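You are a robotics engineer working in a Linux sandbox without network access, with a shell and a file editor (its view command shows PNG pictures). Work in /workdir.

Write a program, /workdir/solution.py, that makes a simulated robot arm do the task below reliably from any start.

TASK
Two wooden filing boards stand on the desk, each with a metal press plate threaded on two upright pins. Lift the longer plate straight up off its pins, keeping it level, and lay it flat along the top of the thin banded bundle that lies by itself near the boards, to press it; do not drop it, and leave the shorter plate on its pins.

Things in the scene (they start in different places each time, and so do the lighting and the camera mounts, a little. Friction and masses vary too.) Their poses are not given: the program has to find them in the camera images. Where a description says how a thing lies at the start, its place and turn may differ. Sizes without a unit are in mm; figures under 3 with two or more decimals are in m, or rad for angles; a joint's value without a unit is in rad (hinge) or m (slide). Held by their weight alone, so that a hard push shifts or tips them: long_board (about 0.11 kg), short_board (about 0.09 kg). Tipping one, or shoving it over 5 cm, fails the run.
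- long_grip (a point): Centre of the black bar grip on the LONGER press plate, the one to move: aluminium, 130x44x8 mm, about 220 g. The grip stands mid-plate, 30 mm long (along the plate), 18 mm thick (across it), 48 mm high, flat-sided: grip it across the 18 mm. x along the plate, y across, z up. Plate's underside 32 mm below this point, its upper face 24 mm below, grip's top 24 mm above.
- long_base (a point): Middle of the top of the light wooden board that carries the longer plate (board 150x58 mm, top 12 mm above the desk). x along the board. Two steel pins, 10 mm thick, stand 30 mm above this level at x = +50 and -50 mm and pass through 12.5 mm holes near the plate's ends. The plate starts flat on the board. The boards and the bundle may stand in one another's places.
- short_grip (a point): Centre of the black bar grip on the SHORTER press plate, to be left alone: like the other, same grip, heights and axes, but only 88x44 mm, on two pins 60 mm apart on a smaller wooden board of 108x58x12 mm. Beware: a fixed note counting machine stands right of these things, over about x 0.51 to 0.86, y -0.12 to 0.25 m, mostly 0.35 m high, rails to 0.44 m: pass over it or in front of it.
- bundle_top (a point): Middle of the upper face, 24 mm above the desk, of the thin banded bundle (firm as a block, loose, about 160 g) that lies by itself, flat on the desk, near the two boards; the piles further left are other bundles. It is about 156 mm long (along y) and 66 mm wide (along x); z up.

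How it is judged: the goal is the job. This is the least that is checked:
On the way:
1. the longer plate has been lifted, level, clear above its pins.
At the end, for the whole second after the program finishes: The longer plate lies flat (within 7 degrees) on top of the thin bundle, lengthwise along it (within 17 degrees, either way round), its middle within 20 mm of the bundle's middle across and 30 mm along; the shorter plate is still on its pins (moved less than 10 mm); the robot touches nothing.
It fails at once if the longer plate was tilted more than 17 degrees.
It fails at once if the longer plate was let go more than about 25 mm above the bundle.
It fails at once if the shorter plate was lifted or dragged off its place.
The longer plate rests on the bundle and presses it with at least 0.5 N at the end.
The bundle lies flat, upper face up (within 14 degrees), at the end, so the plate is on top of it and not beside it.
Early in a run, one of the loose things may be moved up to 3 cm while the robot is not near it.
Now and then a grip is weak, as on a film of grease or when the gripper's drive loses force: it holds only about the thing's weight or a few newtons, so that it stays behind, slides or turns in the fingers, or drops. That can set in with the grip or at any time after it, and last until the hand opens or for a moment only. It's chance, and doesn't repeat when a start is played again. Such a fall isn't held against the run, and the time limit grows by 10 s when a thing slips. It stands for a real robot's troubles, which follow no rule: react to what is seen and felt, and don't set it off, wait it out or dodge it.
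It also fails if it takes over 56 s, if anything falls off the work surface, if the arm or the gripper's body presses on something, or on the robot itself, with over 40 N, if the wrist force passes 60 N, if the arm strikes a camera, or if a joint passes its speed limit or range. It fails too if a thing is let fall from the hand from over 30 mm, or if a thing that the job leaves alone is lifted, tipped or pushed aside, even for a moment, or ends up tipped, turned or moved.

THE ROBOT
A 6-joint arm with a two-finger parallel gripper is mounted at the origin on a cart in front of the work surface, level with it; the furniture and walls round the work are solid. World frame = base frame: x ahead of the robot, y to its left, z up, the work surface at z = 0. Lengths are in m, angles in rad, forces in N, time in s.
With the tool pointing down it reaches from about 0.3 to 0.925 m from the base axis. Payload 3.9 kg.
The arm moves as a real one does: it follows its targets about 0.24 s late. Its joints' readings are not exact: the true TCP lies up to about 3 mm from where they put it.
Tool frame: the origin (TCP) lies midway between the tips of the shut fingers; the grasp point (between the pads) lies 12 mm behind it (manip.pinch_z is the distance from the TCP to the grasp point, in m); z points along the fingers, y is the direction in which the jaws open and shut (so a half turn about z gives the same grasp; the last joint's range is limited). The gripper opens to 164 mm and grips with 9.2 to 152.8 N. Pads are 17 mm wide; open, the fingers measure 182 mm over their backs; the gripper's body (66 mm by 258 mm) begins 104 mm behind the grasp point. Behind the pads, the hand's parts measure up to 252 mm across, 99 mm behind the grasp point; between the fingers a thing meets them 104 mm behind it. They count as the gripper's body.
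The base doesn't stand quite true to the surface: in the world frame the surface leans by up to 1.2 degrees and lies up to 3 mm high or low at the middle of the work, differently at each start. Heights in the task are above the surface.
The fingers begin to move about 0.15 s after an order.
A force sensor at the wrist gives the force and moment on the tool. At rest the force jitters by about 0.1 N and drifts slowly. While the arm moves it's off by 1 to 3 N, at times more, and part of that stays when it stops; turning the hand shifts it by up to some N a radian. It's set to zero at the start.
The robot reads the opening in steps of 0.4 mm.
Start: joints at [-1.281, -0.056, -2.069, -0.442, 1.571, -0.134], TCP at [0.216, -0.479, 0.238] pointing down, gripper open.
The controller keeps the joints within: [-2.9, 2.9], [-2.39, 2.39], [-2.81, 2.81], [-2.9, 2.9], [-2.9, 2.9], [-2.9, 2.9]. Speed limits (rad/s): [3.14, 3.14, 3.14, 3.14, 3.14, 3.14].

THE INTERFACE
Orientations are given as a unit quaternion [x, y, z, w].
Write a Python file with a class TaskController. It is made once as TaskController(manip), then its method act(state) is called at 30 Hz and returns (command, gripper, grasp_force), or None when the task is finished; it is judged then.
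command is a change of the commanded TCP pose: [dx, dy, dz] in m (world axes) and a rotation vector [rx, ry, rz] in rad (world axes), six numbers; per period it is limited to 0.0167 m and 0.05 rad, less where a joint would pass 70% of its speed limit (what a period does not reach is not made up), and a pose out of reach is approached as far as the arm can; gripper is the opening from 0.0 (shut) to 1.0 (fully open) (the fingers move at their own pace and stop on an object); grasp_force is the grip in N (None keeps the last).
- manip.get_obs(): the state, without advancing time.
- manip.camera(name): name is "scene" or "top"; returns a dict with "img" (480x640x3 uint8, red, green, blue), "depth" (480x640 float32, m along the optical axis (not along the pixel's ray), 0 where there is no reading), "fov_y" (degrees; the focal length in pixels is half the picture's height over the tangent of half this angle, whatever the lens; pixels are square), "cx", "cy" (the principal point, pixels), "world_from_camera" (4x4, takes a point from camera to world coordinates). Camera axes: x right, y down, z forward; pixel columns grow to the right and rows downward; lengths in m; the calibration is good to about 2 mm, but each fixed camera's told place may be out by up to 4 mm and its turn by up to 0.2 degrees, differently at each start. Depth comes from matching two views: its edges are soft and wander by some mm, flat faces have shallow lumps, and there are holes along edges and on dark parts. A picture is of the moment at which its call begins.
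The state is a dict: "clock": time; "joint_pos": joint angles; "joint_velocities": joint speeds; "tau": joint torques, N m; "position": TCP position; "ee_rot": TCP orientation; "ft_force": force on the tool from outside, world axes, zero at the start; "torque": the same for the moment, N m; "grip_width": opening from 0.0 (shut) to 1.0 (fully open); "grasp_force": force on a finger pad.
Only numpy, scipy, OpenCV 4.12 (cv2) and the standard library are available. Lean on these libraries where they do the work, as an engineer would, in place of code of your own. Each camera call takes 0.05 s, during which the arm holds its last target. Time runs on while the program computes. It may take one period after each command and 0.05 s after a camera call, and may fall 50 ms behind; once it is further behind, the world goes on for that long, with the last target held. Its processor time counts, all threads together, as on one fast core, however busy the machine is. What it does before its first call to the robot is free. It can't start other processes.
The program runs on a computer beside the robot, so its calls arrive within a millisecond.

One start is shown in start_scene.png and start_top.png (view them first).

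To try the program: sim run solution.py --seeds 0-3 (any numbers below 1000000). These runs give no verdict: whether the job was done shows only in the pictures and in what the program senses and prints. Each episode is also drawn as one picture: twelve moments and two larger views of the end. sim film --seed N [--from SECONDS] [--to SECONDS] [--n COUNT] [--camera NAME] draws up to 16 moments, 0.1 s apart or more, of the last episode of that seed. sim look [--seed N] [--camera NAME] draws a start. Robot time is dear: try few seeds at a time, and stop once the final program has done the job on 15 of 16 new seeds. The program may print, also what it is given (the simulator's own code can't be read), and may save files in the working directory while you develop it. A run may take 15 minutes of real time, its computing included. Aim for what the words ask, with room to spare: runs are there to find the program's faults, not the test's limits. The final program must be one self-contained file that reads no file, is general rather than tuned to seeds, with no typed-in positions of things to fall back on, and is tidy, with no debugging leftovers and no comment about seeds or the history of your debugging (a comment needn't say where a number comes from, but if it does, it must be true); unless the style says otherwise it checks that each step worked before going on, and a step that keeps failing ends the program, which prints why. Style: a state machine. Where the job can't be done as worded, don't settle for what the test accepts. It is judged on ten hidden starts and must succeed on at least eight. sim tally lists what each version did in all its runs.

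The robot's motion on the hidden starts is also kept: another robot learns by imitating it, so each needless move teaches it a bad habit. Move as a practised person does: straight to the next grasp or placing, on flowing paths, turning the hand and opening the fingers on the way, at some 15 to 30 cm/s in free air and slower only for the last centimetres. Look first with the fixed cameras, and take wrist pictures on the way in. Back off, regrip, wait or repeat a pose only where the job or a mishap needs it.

View /workdir/start_scene.png

View /workdir/start_top.png

```bash
cd /workdir; ls -la; sim --help; sim run --help; sim look --help; python3 -c "import matplotlib; print(matplotlib.__version__)"; nproc
```

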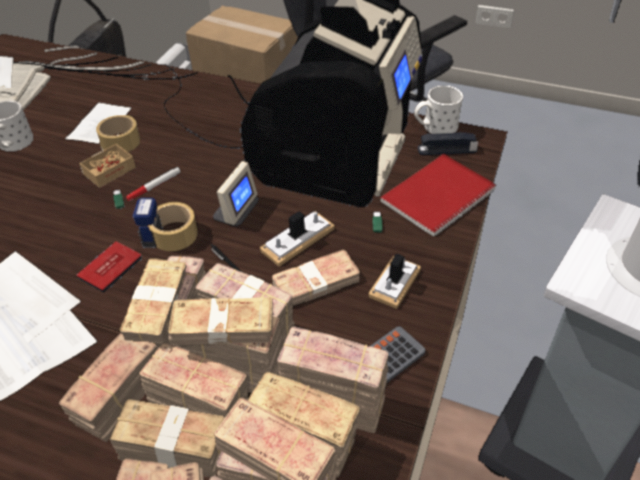

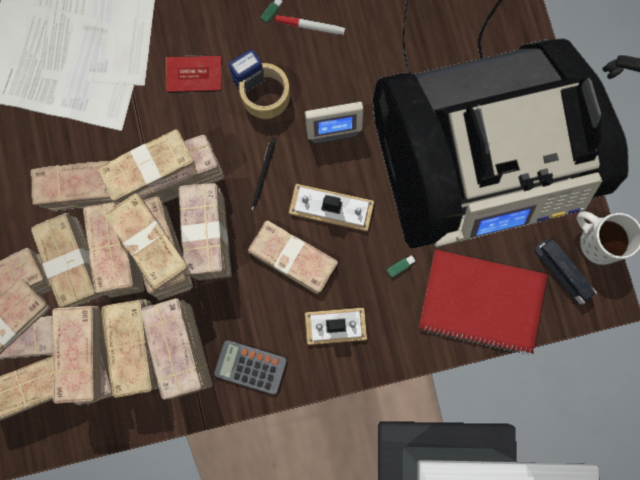

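```text
total 868
drwxr-xr-x  3 agent agent   4096 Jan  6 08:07 .
drwxr-xr-x 23 root  root    4096 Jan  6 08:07 ..
drwxr-xr-x  2 agent agent   4096 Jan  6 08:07 pics
-rw-r--r--  1 agent agent 443453 Jan  1  1970 start_scene.png
-rw-r--r--  1 agent agent 430007 Jan  1  1970 start_top.png
usage: sim [-h] {run,look,film,tally} ...

positional arguments:
  {run,look,film,tally}

options:
  -h, --help            show this help message and exit
usage: sim run [-h] [--seeds SEEDS] [--film] program

positional arguments:
  program

options:
  -h, --help     show this help message and exit
  --seeds SEEDS
  --film
usage: sim look [-h] [--seed SEED] [--camera CAMERA]

options:
  -h, --help       show this help message and exit
  --seed SEED
  --camera CAMERA
4
Traceback (most recent call last):
  File "<string>", line 1, in <module>
    import matplotlib; print(matplotlib.__version__)
    ^^^^^^^^^^^^^^^^^
ModuleNotFoundError: No module named 'matplotlib'
```

```bash
cd /workdir; mkdir -p data; cat > grab.py <<'E'
import numpy as np, pickle, time, os
class TaskController:
    def __init__(s, manip):
        s.m=manip
    def act(s, st):
        d={'st':st,'pinch':s.m.pinch_z}
        for k in range(2):
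            for n in ('top','scene'):
                d[n+str(k)]=s.m.camera(n)
        i=len(os.listdir('data'))
        pickle.dump(d,open('data/g%02d.pkl'%i,'wb'))
        if i==0: print(st, s.m.pinch_z, dir(s.m), {k:v for k,v in d['top0'].items() if k not in('img','depth')},{k:v for k,v in d['scene0'].items() if k not in('img','depth')})
        return None
E
sim run grab.py --seeds 0-7; ls data pics
```

```text
seed 0: ran (1.5 s)
  peaks (forces smoothed over 0.04 s; joint_speed as a share of its limit): {'wrist_N': 0.06, 'joint_speed': 0.0}
seed 1: ran (1.5 s)
  peaks (forces smoothed over 0.04 s; joint_speed as a share of its limit): {'wrist_N': 0.04, 'joint_speed': 0.0}
seed 2: ran (1.5 s)
  peaks (forces smoothed over 0.04 s; joint_speed as a share of its limit): {'wrist_N': 0.03, 'joint_speed': 0.0}
  printed:
    {'clock': 0.0, 'joint_pos': array([-1.28114552, -0.05620674, -2.06952023, -0.44136906,  1.57077465,
           -0.13415675]), 'joint_velocities': array([-0.00036708, -0.00124132,  0.00081797,  0.00060073,  0.00069269,
           -0.00099652]), 'tau': array([-2.82356819e-01, -3.05598930e+01,  2.97271797e+01, -7.85159707e+00,
           -1.34534733e-02, -1.02153607e-02]), 'position': array([ 0.21578384, -0.47816276,  0.23801746]), 'ee_rot': array([ 8.40010021e-01, -5.42570581e-01, -4.43258086e-04, -3.64922890e-04]), 'ft_force': array([0., 0., 0.]), 'torque': array([-0.00013001,  0.00123036,  0.00092781]), 'grasp_force': 0.0, 'grip_width': 0.9994879921979763} 0.0115 ['MotionError', '__class__', '__delattr__', '__dict__', '__dir__', '__doc__', '__eq__', '__format__', '__ge__', '__getattribute__', '__getstate__', '__gt__', '__hash__', '__init__', '__init_subclass__', '__le__', '__lt__', '__module__', '__ne__', '__new__', '__reduce__', '__reduce_ex__', '__repr__', '__setattr__', '__sizeof__', '__str__', '__subclasshook__', '__weakref__', 'camera', 'get_obs', 'pinch_z'] {'fov_y': 35.42065745557324, 'cx': 322.2837883272768, 'cy': 239.6975024100763, 'world_from_camera':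 array([[-0.02877153, -0.98708686,  0.15758084,  0.31914885],
           [-0.99937093,  0.03167581,  0.01594959,  0.32679143],
           [-0.02073513, -0.15702281, -0.98737728,  1.38405563],
           [ 0.        ,  0.        ,  0.        ,  1.        ]])} {'fov_y': 40.17050557104636, 'cx': 321.3830349978593, 'cy': 229.3116858512082, 'world_from_camera': array([[-0.8042268 , -0.42433436,  0.4161245 ,  0.01918815],
           [-0.59424992,  0.58507512, -0.55186424,  1.00827852],
           [-0.00928913, -0.69110596, -0.72269375,  0.94162371],
           [ 0.        ,  0.        ,  0.        ,  1.        ]])}
seed 3: ran (1.5 s)
  peaks (forces smoothed over 0.04 s; joint_speed as a share of its limit): {'wrist_N': 0.06, 'joint_speed': 0.0}
seed 4: ran (1.5 s)
  peaks (forces smoothed over 0.04 s; joint_speed as a share of its limit): {'wrist_N': 0.04, 'joint_speed': 0.0}
seed 5: ran (1.5 s)
  peaks (forces smoothed over 0.04 s; joint_speed as a share of its limit): {'wrist_N': 0.07, 'joint_speed': 0.0}
seed 6: ran (1.5 s)
  peaks (forces smoothed over 0.04 s; joint_speed as a share of its limit): {'wrist_N': 0.03, 'joint_speed': 0.0}
seed 7: ran (1.5 s)
  peaks (forces smoothed over 0.04 s; joint_speed as a share of its limit): {'wrist_N': 0.04, 'joint_speed': 0.0}
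8 run
data:
g00.pkl
g01.pkl
g02.pkl
g03.pkl
g04.pkl
g05.pkl
g06.pkl
g07.pkl

pics:
```

```bash
cd /workdir; cat > v.py <<'E'
import numpy as np, pickle, cv2, glob
fs=sorted(glob.glob('data/g*.pkl'))
ds=[pickle.load(open(f,'rb')) for f in fs]
for n in('top','scene'):
    ims=[d[n+'0']['img'][...,::-1] for d in ds]
    cv2.imwrite('pics/all_%s.png'%n,np.vstack([np.hstack(ims[i:i+3]+[ims[0]*0]*(3-len(ims[i:i+3]))) for i in range(0,8,3)]))
for d in ds: print(d['top0']['world_from_camera'][:3,3], d['top0']['fov_y'], d['scene0']['world_from_camera'][:3,3],d['st']['position'])
E
python3 v.py
```

View /workdir/pics/all_top.png

View /workdir/pics/all_scene.png

```text
[0.31914885 0.32679143 1.38405563] 35.42065745557324 [0.01918815 1.00827852 0.94162371] [ 0.21578384 -0.47816276  0.23801746]
[0.33772633 0.3488309  1.36466093] 35.42065745557324 [0.0268382  1.01284727 0.93451407] [ 0.2157564  -0.47818921  0.23804761]
[0.36203252 0.35406562 1.36184768] 35.42065745557324 [0.05726287 1.04202897 0.93593652] [ 0.21583943 -0.47841853  0.23820507]
[0.31215392 0.33752448 1.37429016] 35.42065745557324 [0.01284558 1.02714085 0.93021549] [ 0.21578959 -0.47814231  0.23788117]
[0.35724609 0.3558666  1.36153433] 35.42065745557324 [0.04929088 1.04729629 0.95493005] [ 0.21577002 -0.47816093  0.23801324]
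[0.31559225 0.32781144 1.38491253] 35.42065745557324 [0.03280731 1.03358958 0.93755235] [ 0.21578615 -0.47817346  0.23803627]
[0.34352689 0.32756868 1.39051975] 35.42065745557324 [0.05740587 1.04607017 0.96157879] [ 0.21580899 -0.47842908  0.23822525]
[0.32862766 0.34055222 1.3547081 ] 35.42065745557324 [0.00444039 1.01318011 0.9298072 ] [ 0.21576543 -0.47817365  0.23789607]
```

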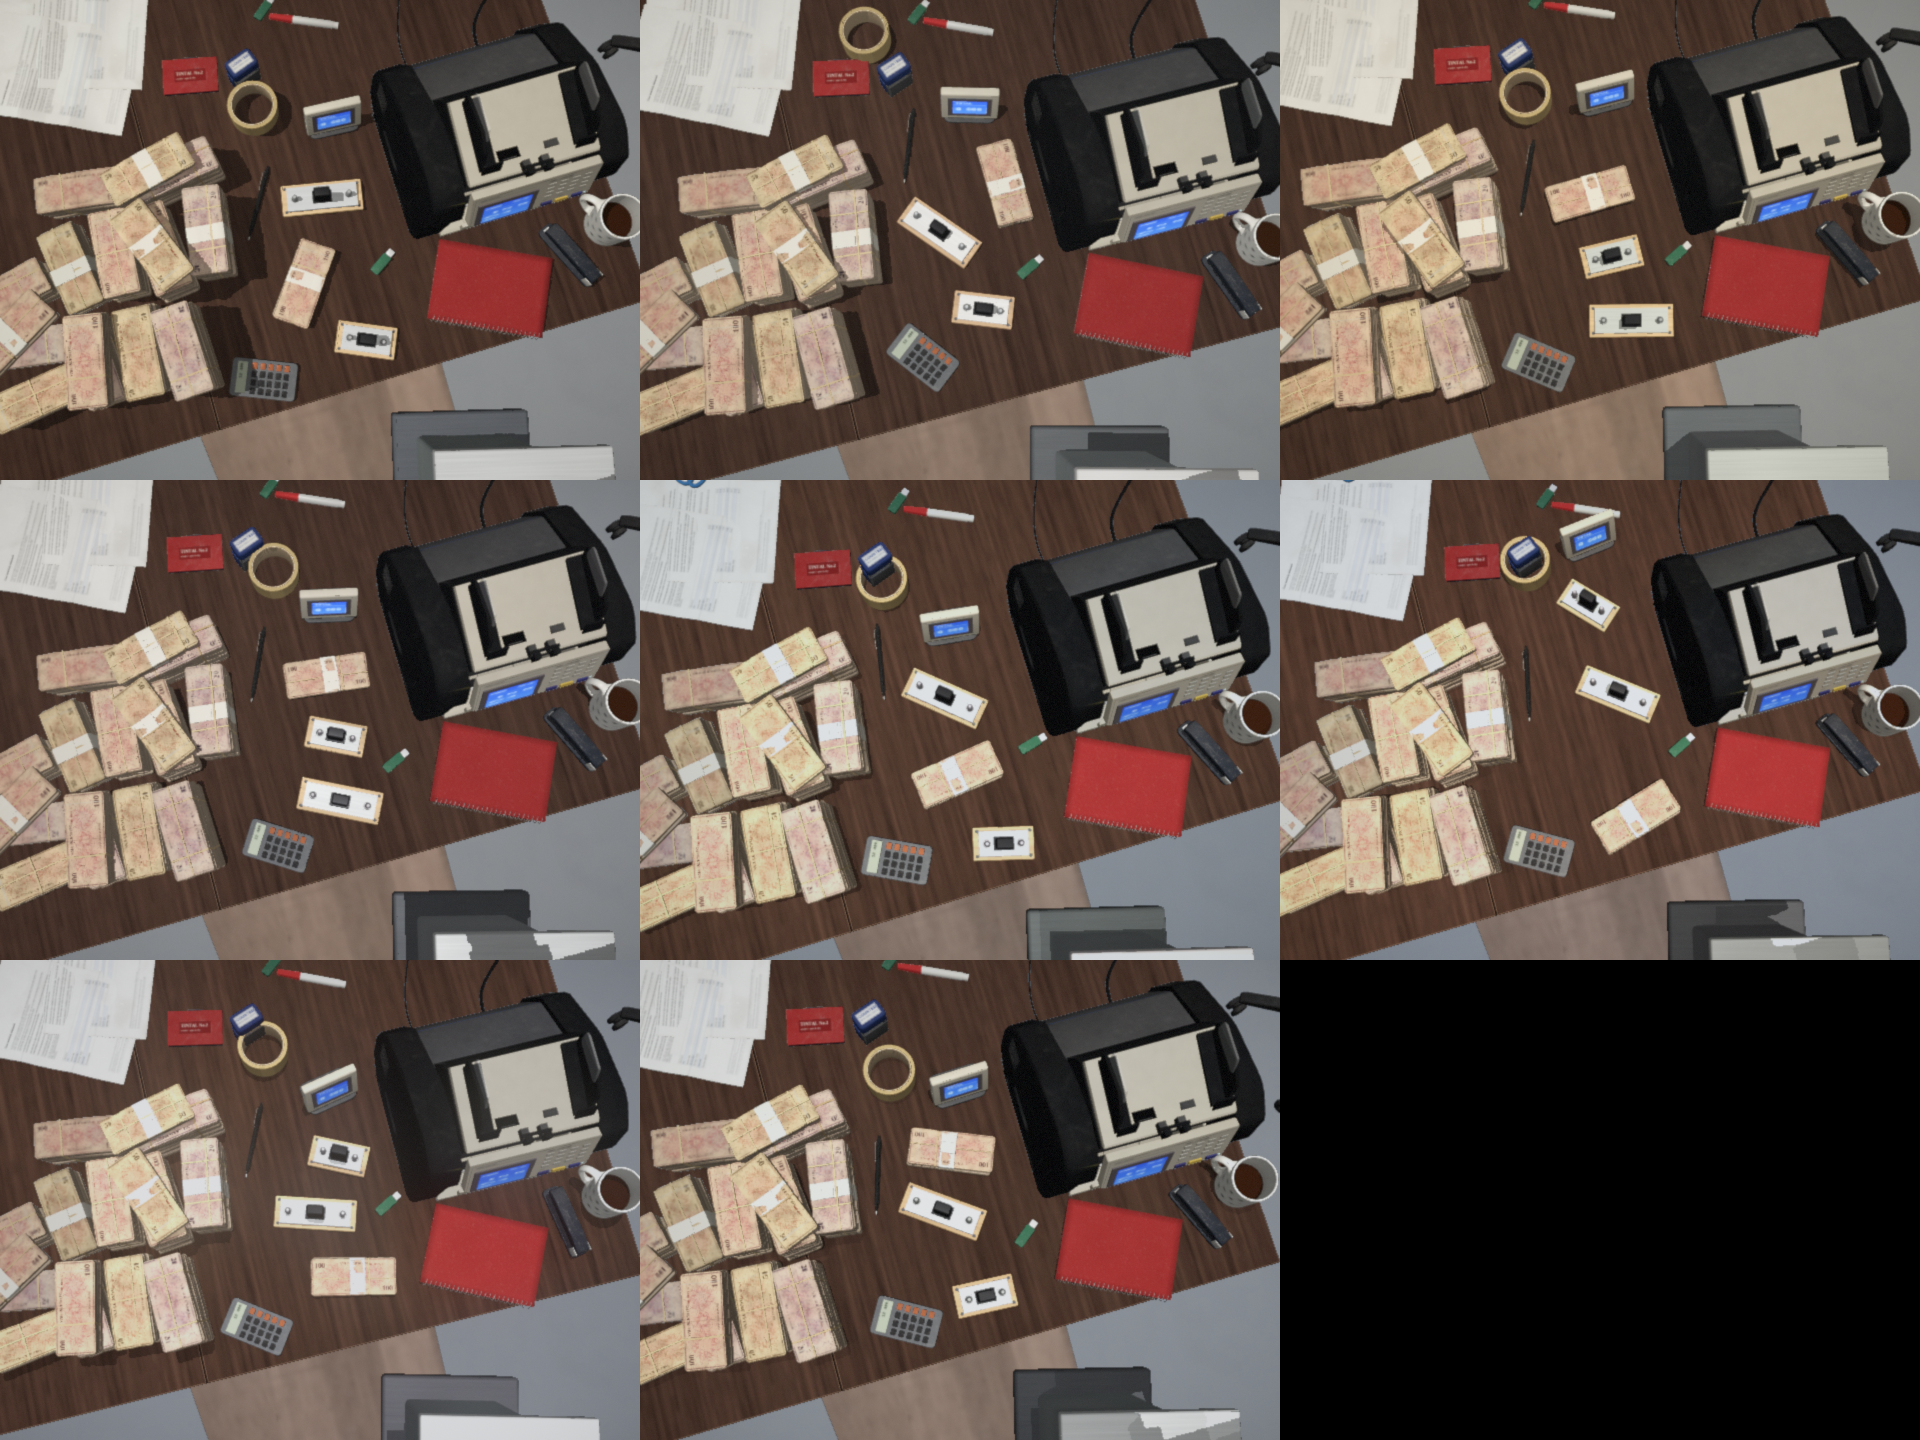

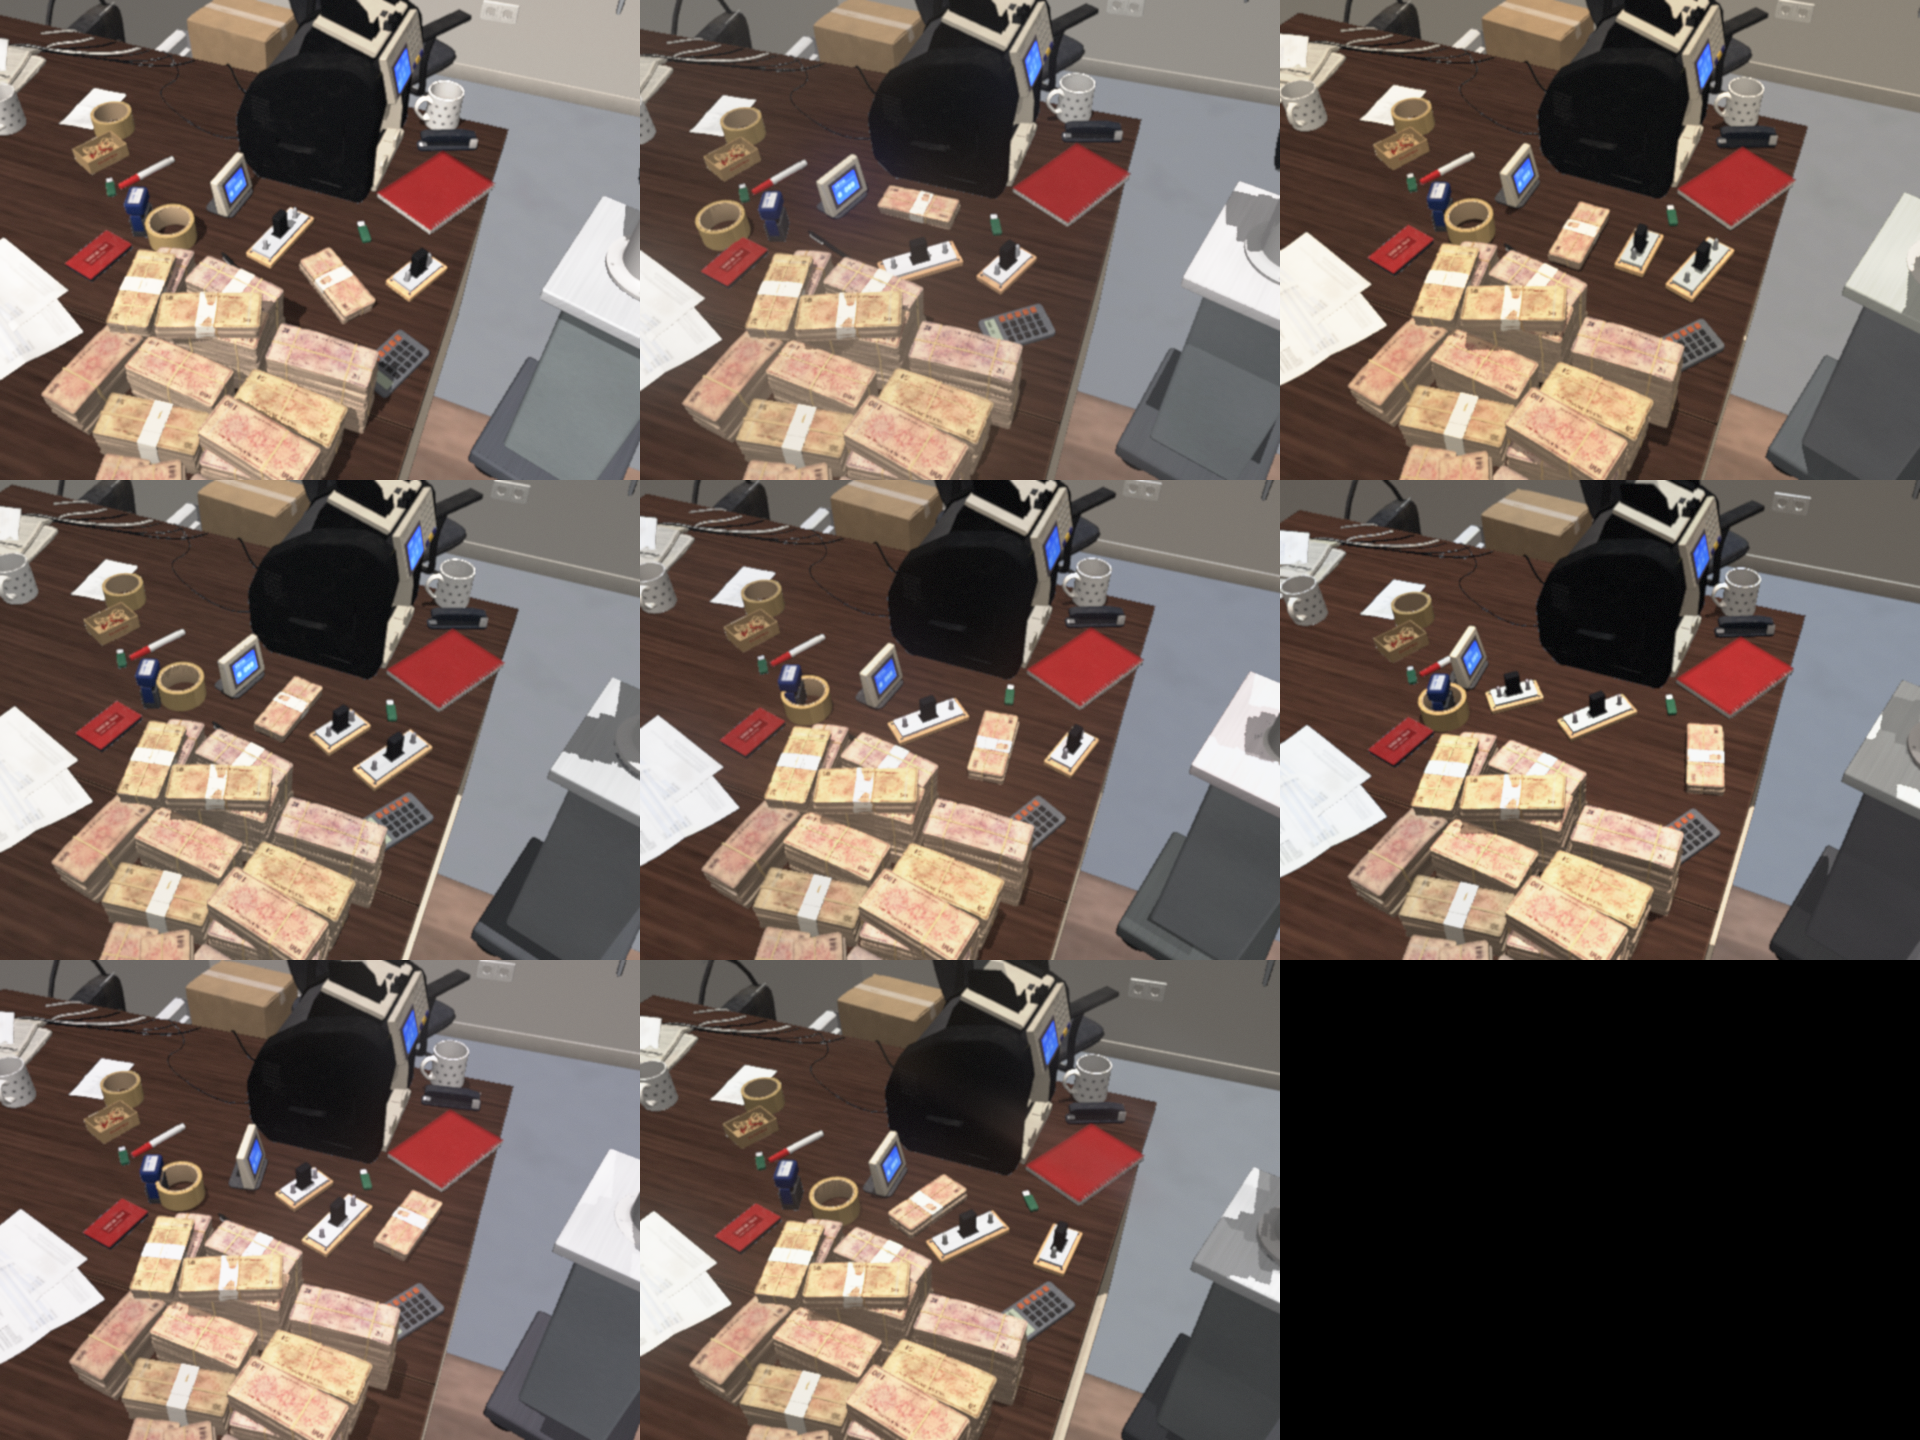

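```bash
cd /workdir; cat > v2.py <<'E'
import numpy as np, pickle, cv2, glob
fs=sorted(glob.glob('data/g*.pkl'))
ds=[pickle.load(open(f,'rb')) for f in fs]
def cloud(c):
    f=240/np.tan(np.radians(c['fov_y'])/2)
    v,u=np.mgrid[:480,:640]; z=c['depth']
    p=np.stack([(u-c['cx'])/f*z,(v-c['cy'])/f*z,z],-1)
    T=c['world_from_camera']; return p@T[:3,:3].T+T[:3,3], z>0
if __name__=='__main__':
  out=[]
  for i in (1,5):
    row=[]
    for n in ('top0','top1','scene0'):
        c=ds[i][n]; P,ok=cloud(c)
        h=cv2.applyColorMap(np.clip((P[...,2]+.01)/.09*255,0,255).astype(np.uint8),cv2.COLORMAP_TURBO); h[~ok]=0
        sl=(slice(80,380),slice(200,440)) if n[0]=='t' else (slice(100,400),slice(200,440))
        row.append(cv2.resize(h[sl],None,fx=2,fy=2,interpolation=0))
        if n=='top0': row.append(cv2.resize(c['img'][sl][...,::-1],None,fx=2,fy=2,interpolation=0))
    out.append(np.hstack(row))
  cv2.imwrite('pics/h.png',np.vstack(out))
  # ortho max map
  P=np.vstack([cloud(ds[1][n])[0][cloud(ds[1][n])[1]] for n in('top0','scene0')])
  H=np.full((300,400),-.05); ix=((1.2-P[:,0])/.004).astype(int); iy=((1.0-P[:,1])/.004).astype(int)
  k=(ix>=0)&(ix<300)&(iy>=0)&(iy<400); np.maximum.at(H,(ix[k],iy[k]),P[k,2])
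  im=cv2.resize(cv2.applyColorMap(np.clip((H+.05)/.5*255,0,255).astype(np.uint8),cv2.COLORMAP_TURBO),None,fx=3,fy=3,interpolation=0)
  for x in np.arange(0.1,1.2,.1): r=int((1.2-x)/.004*3); cv2.line(im,(0,r),(1200,r),(255,255,255),1); cv2.putText(im,'%.1f'%x,(0,r),0,.5,(255,255,255))
  for y in np.arange(-.5,1,.1): r=int((1-y)/.004*3); cv2.line(im,(r,0),(r,900),(255,255,255),1); cv2.putText(im,'%.1f'%y,(r,15),0,.5,(255,255,255))
  cv2.imwrite('pics/o.png',im)
E
python3 v2.py
```

View /workdir/pics/h.png

View /workdir/pics/o.png

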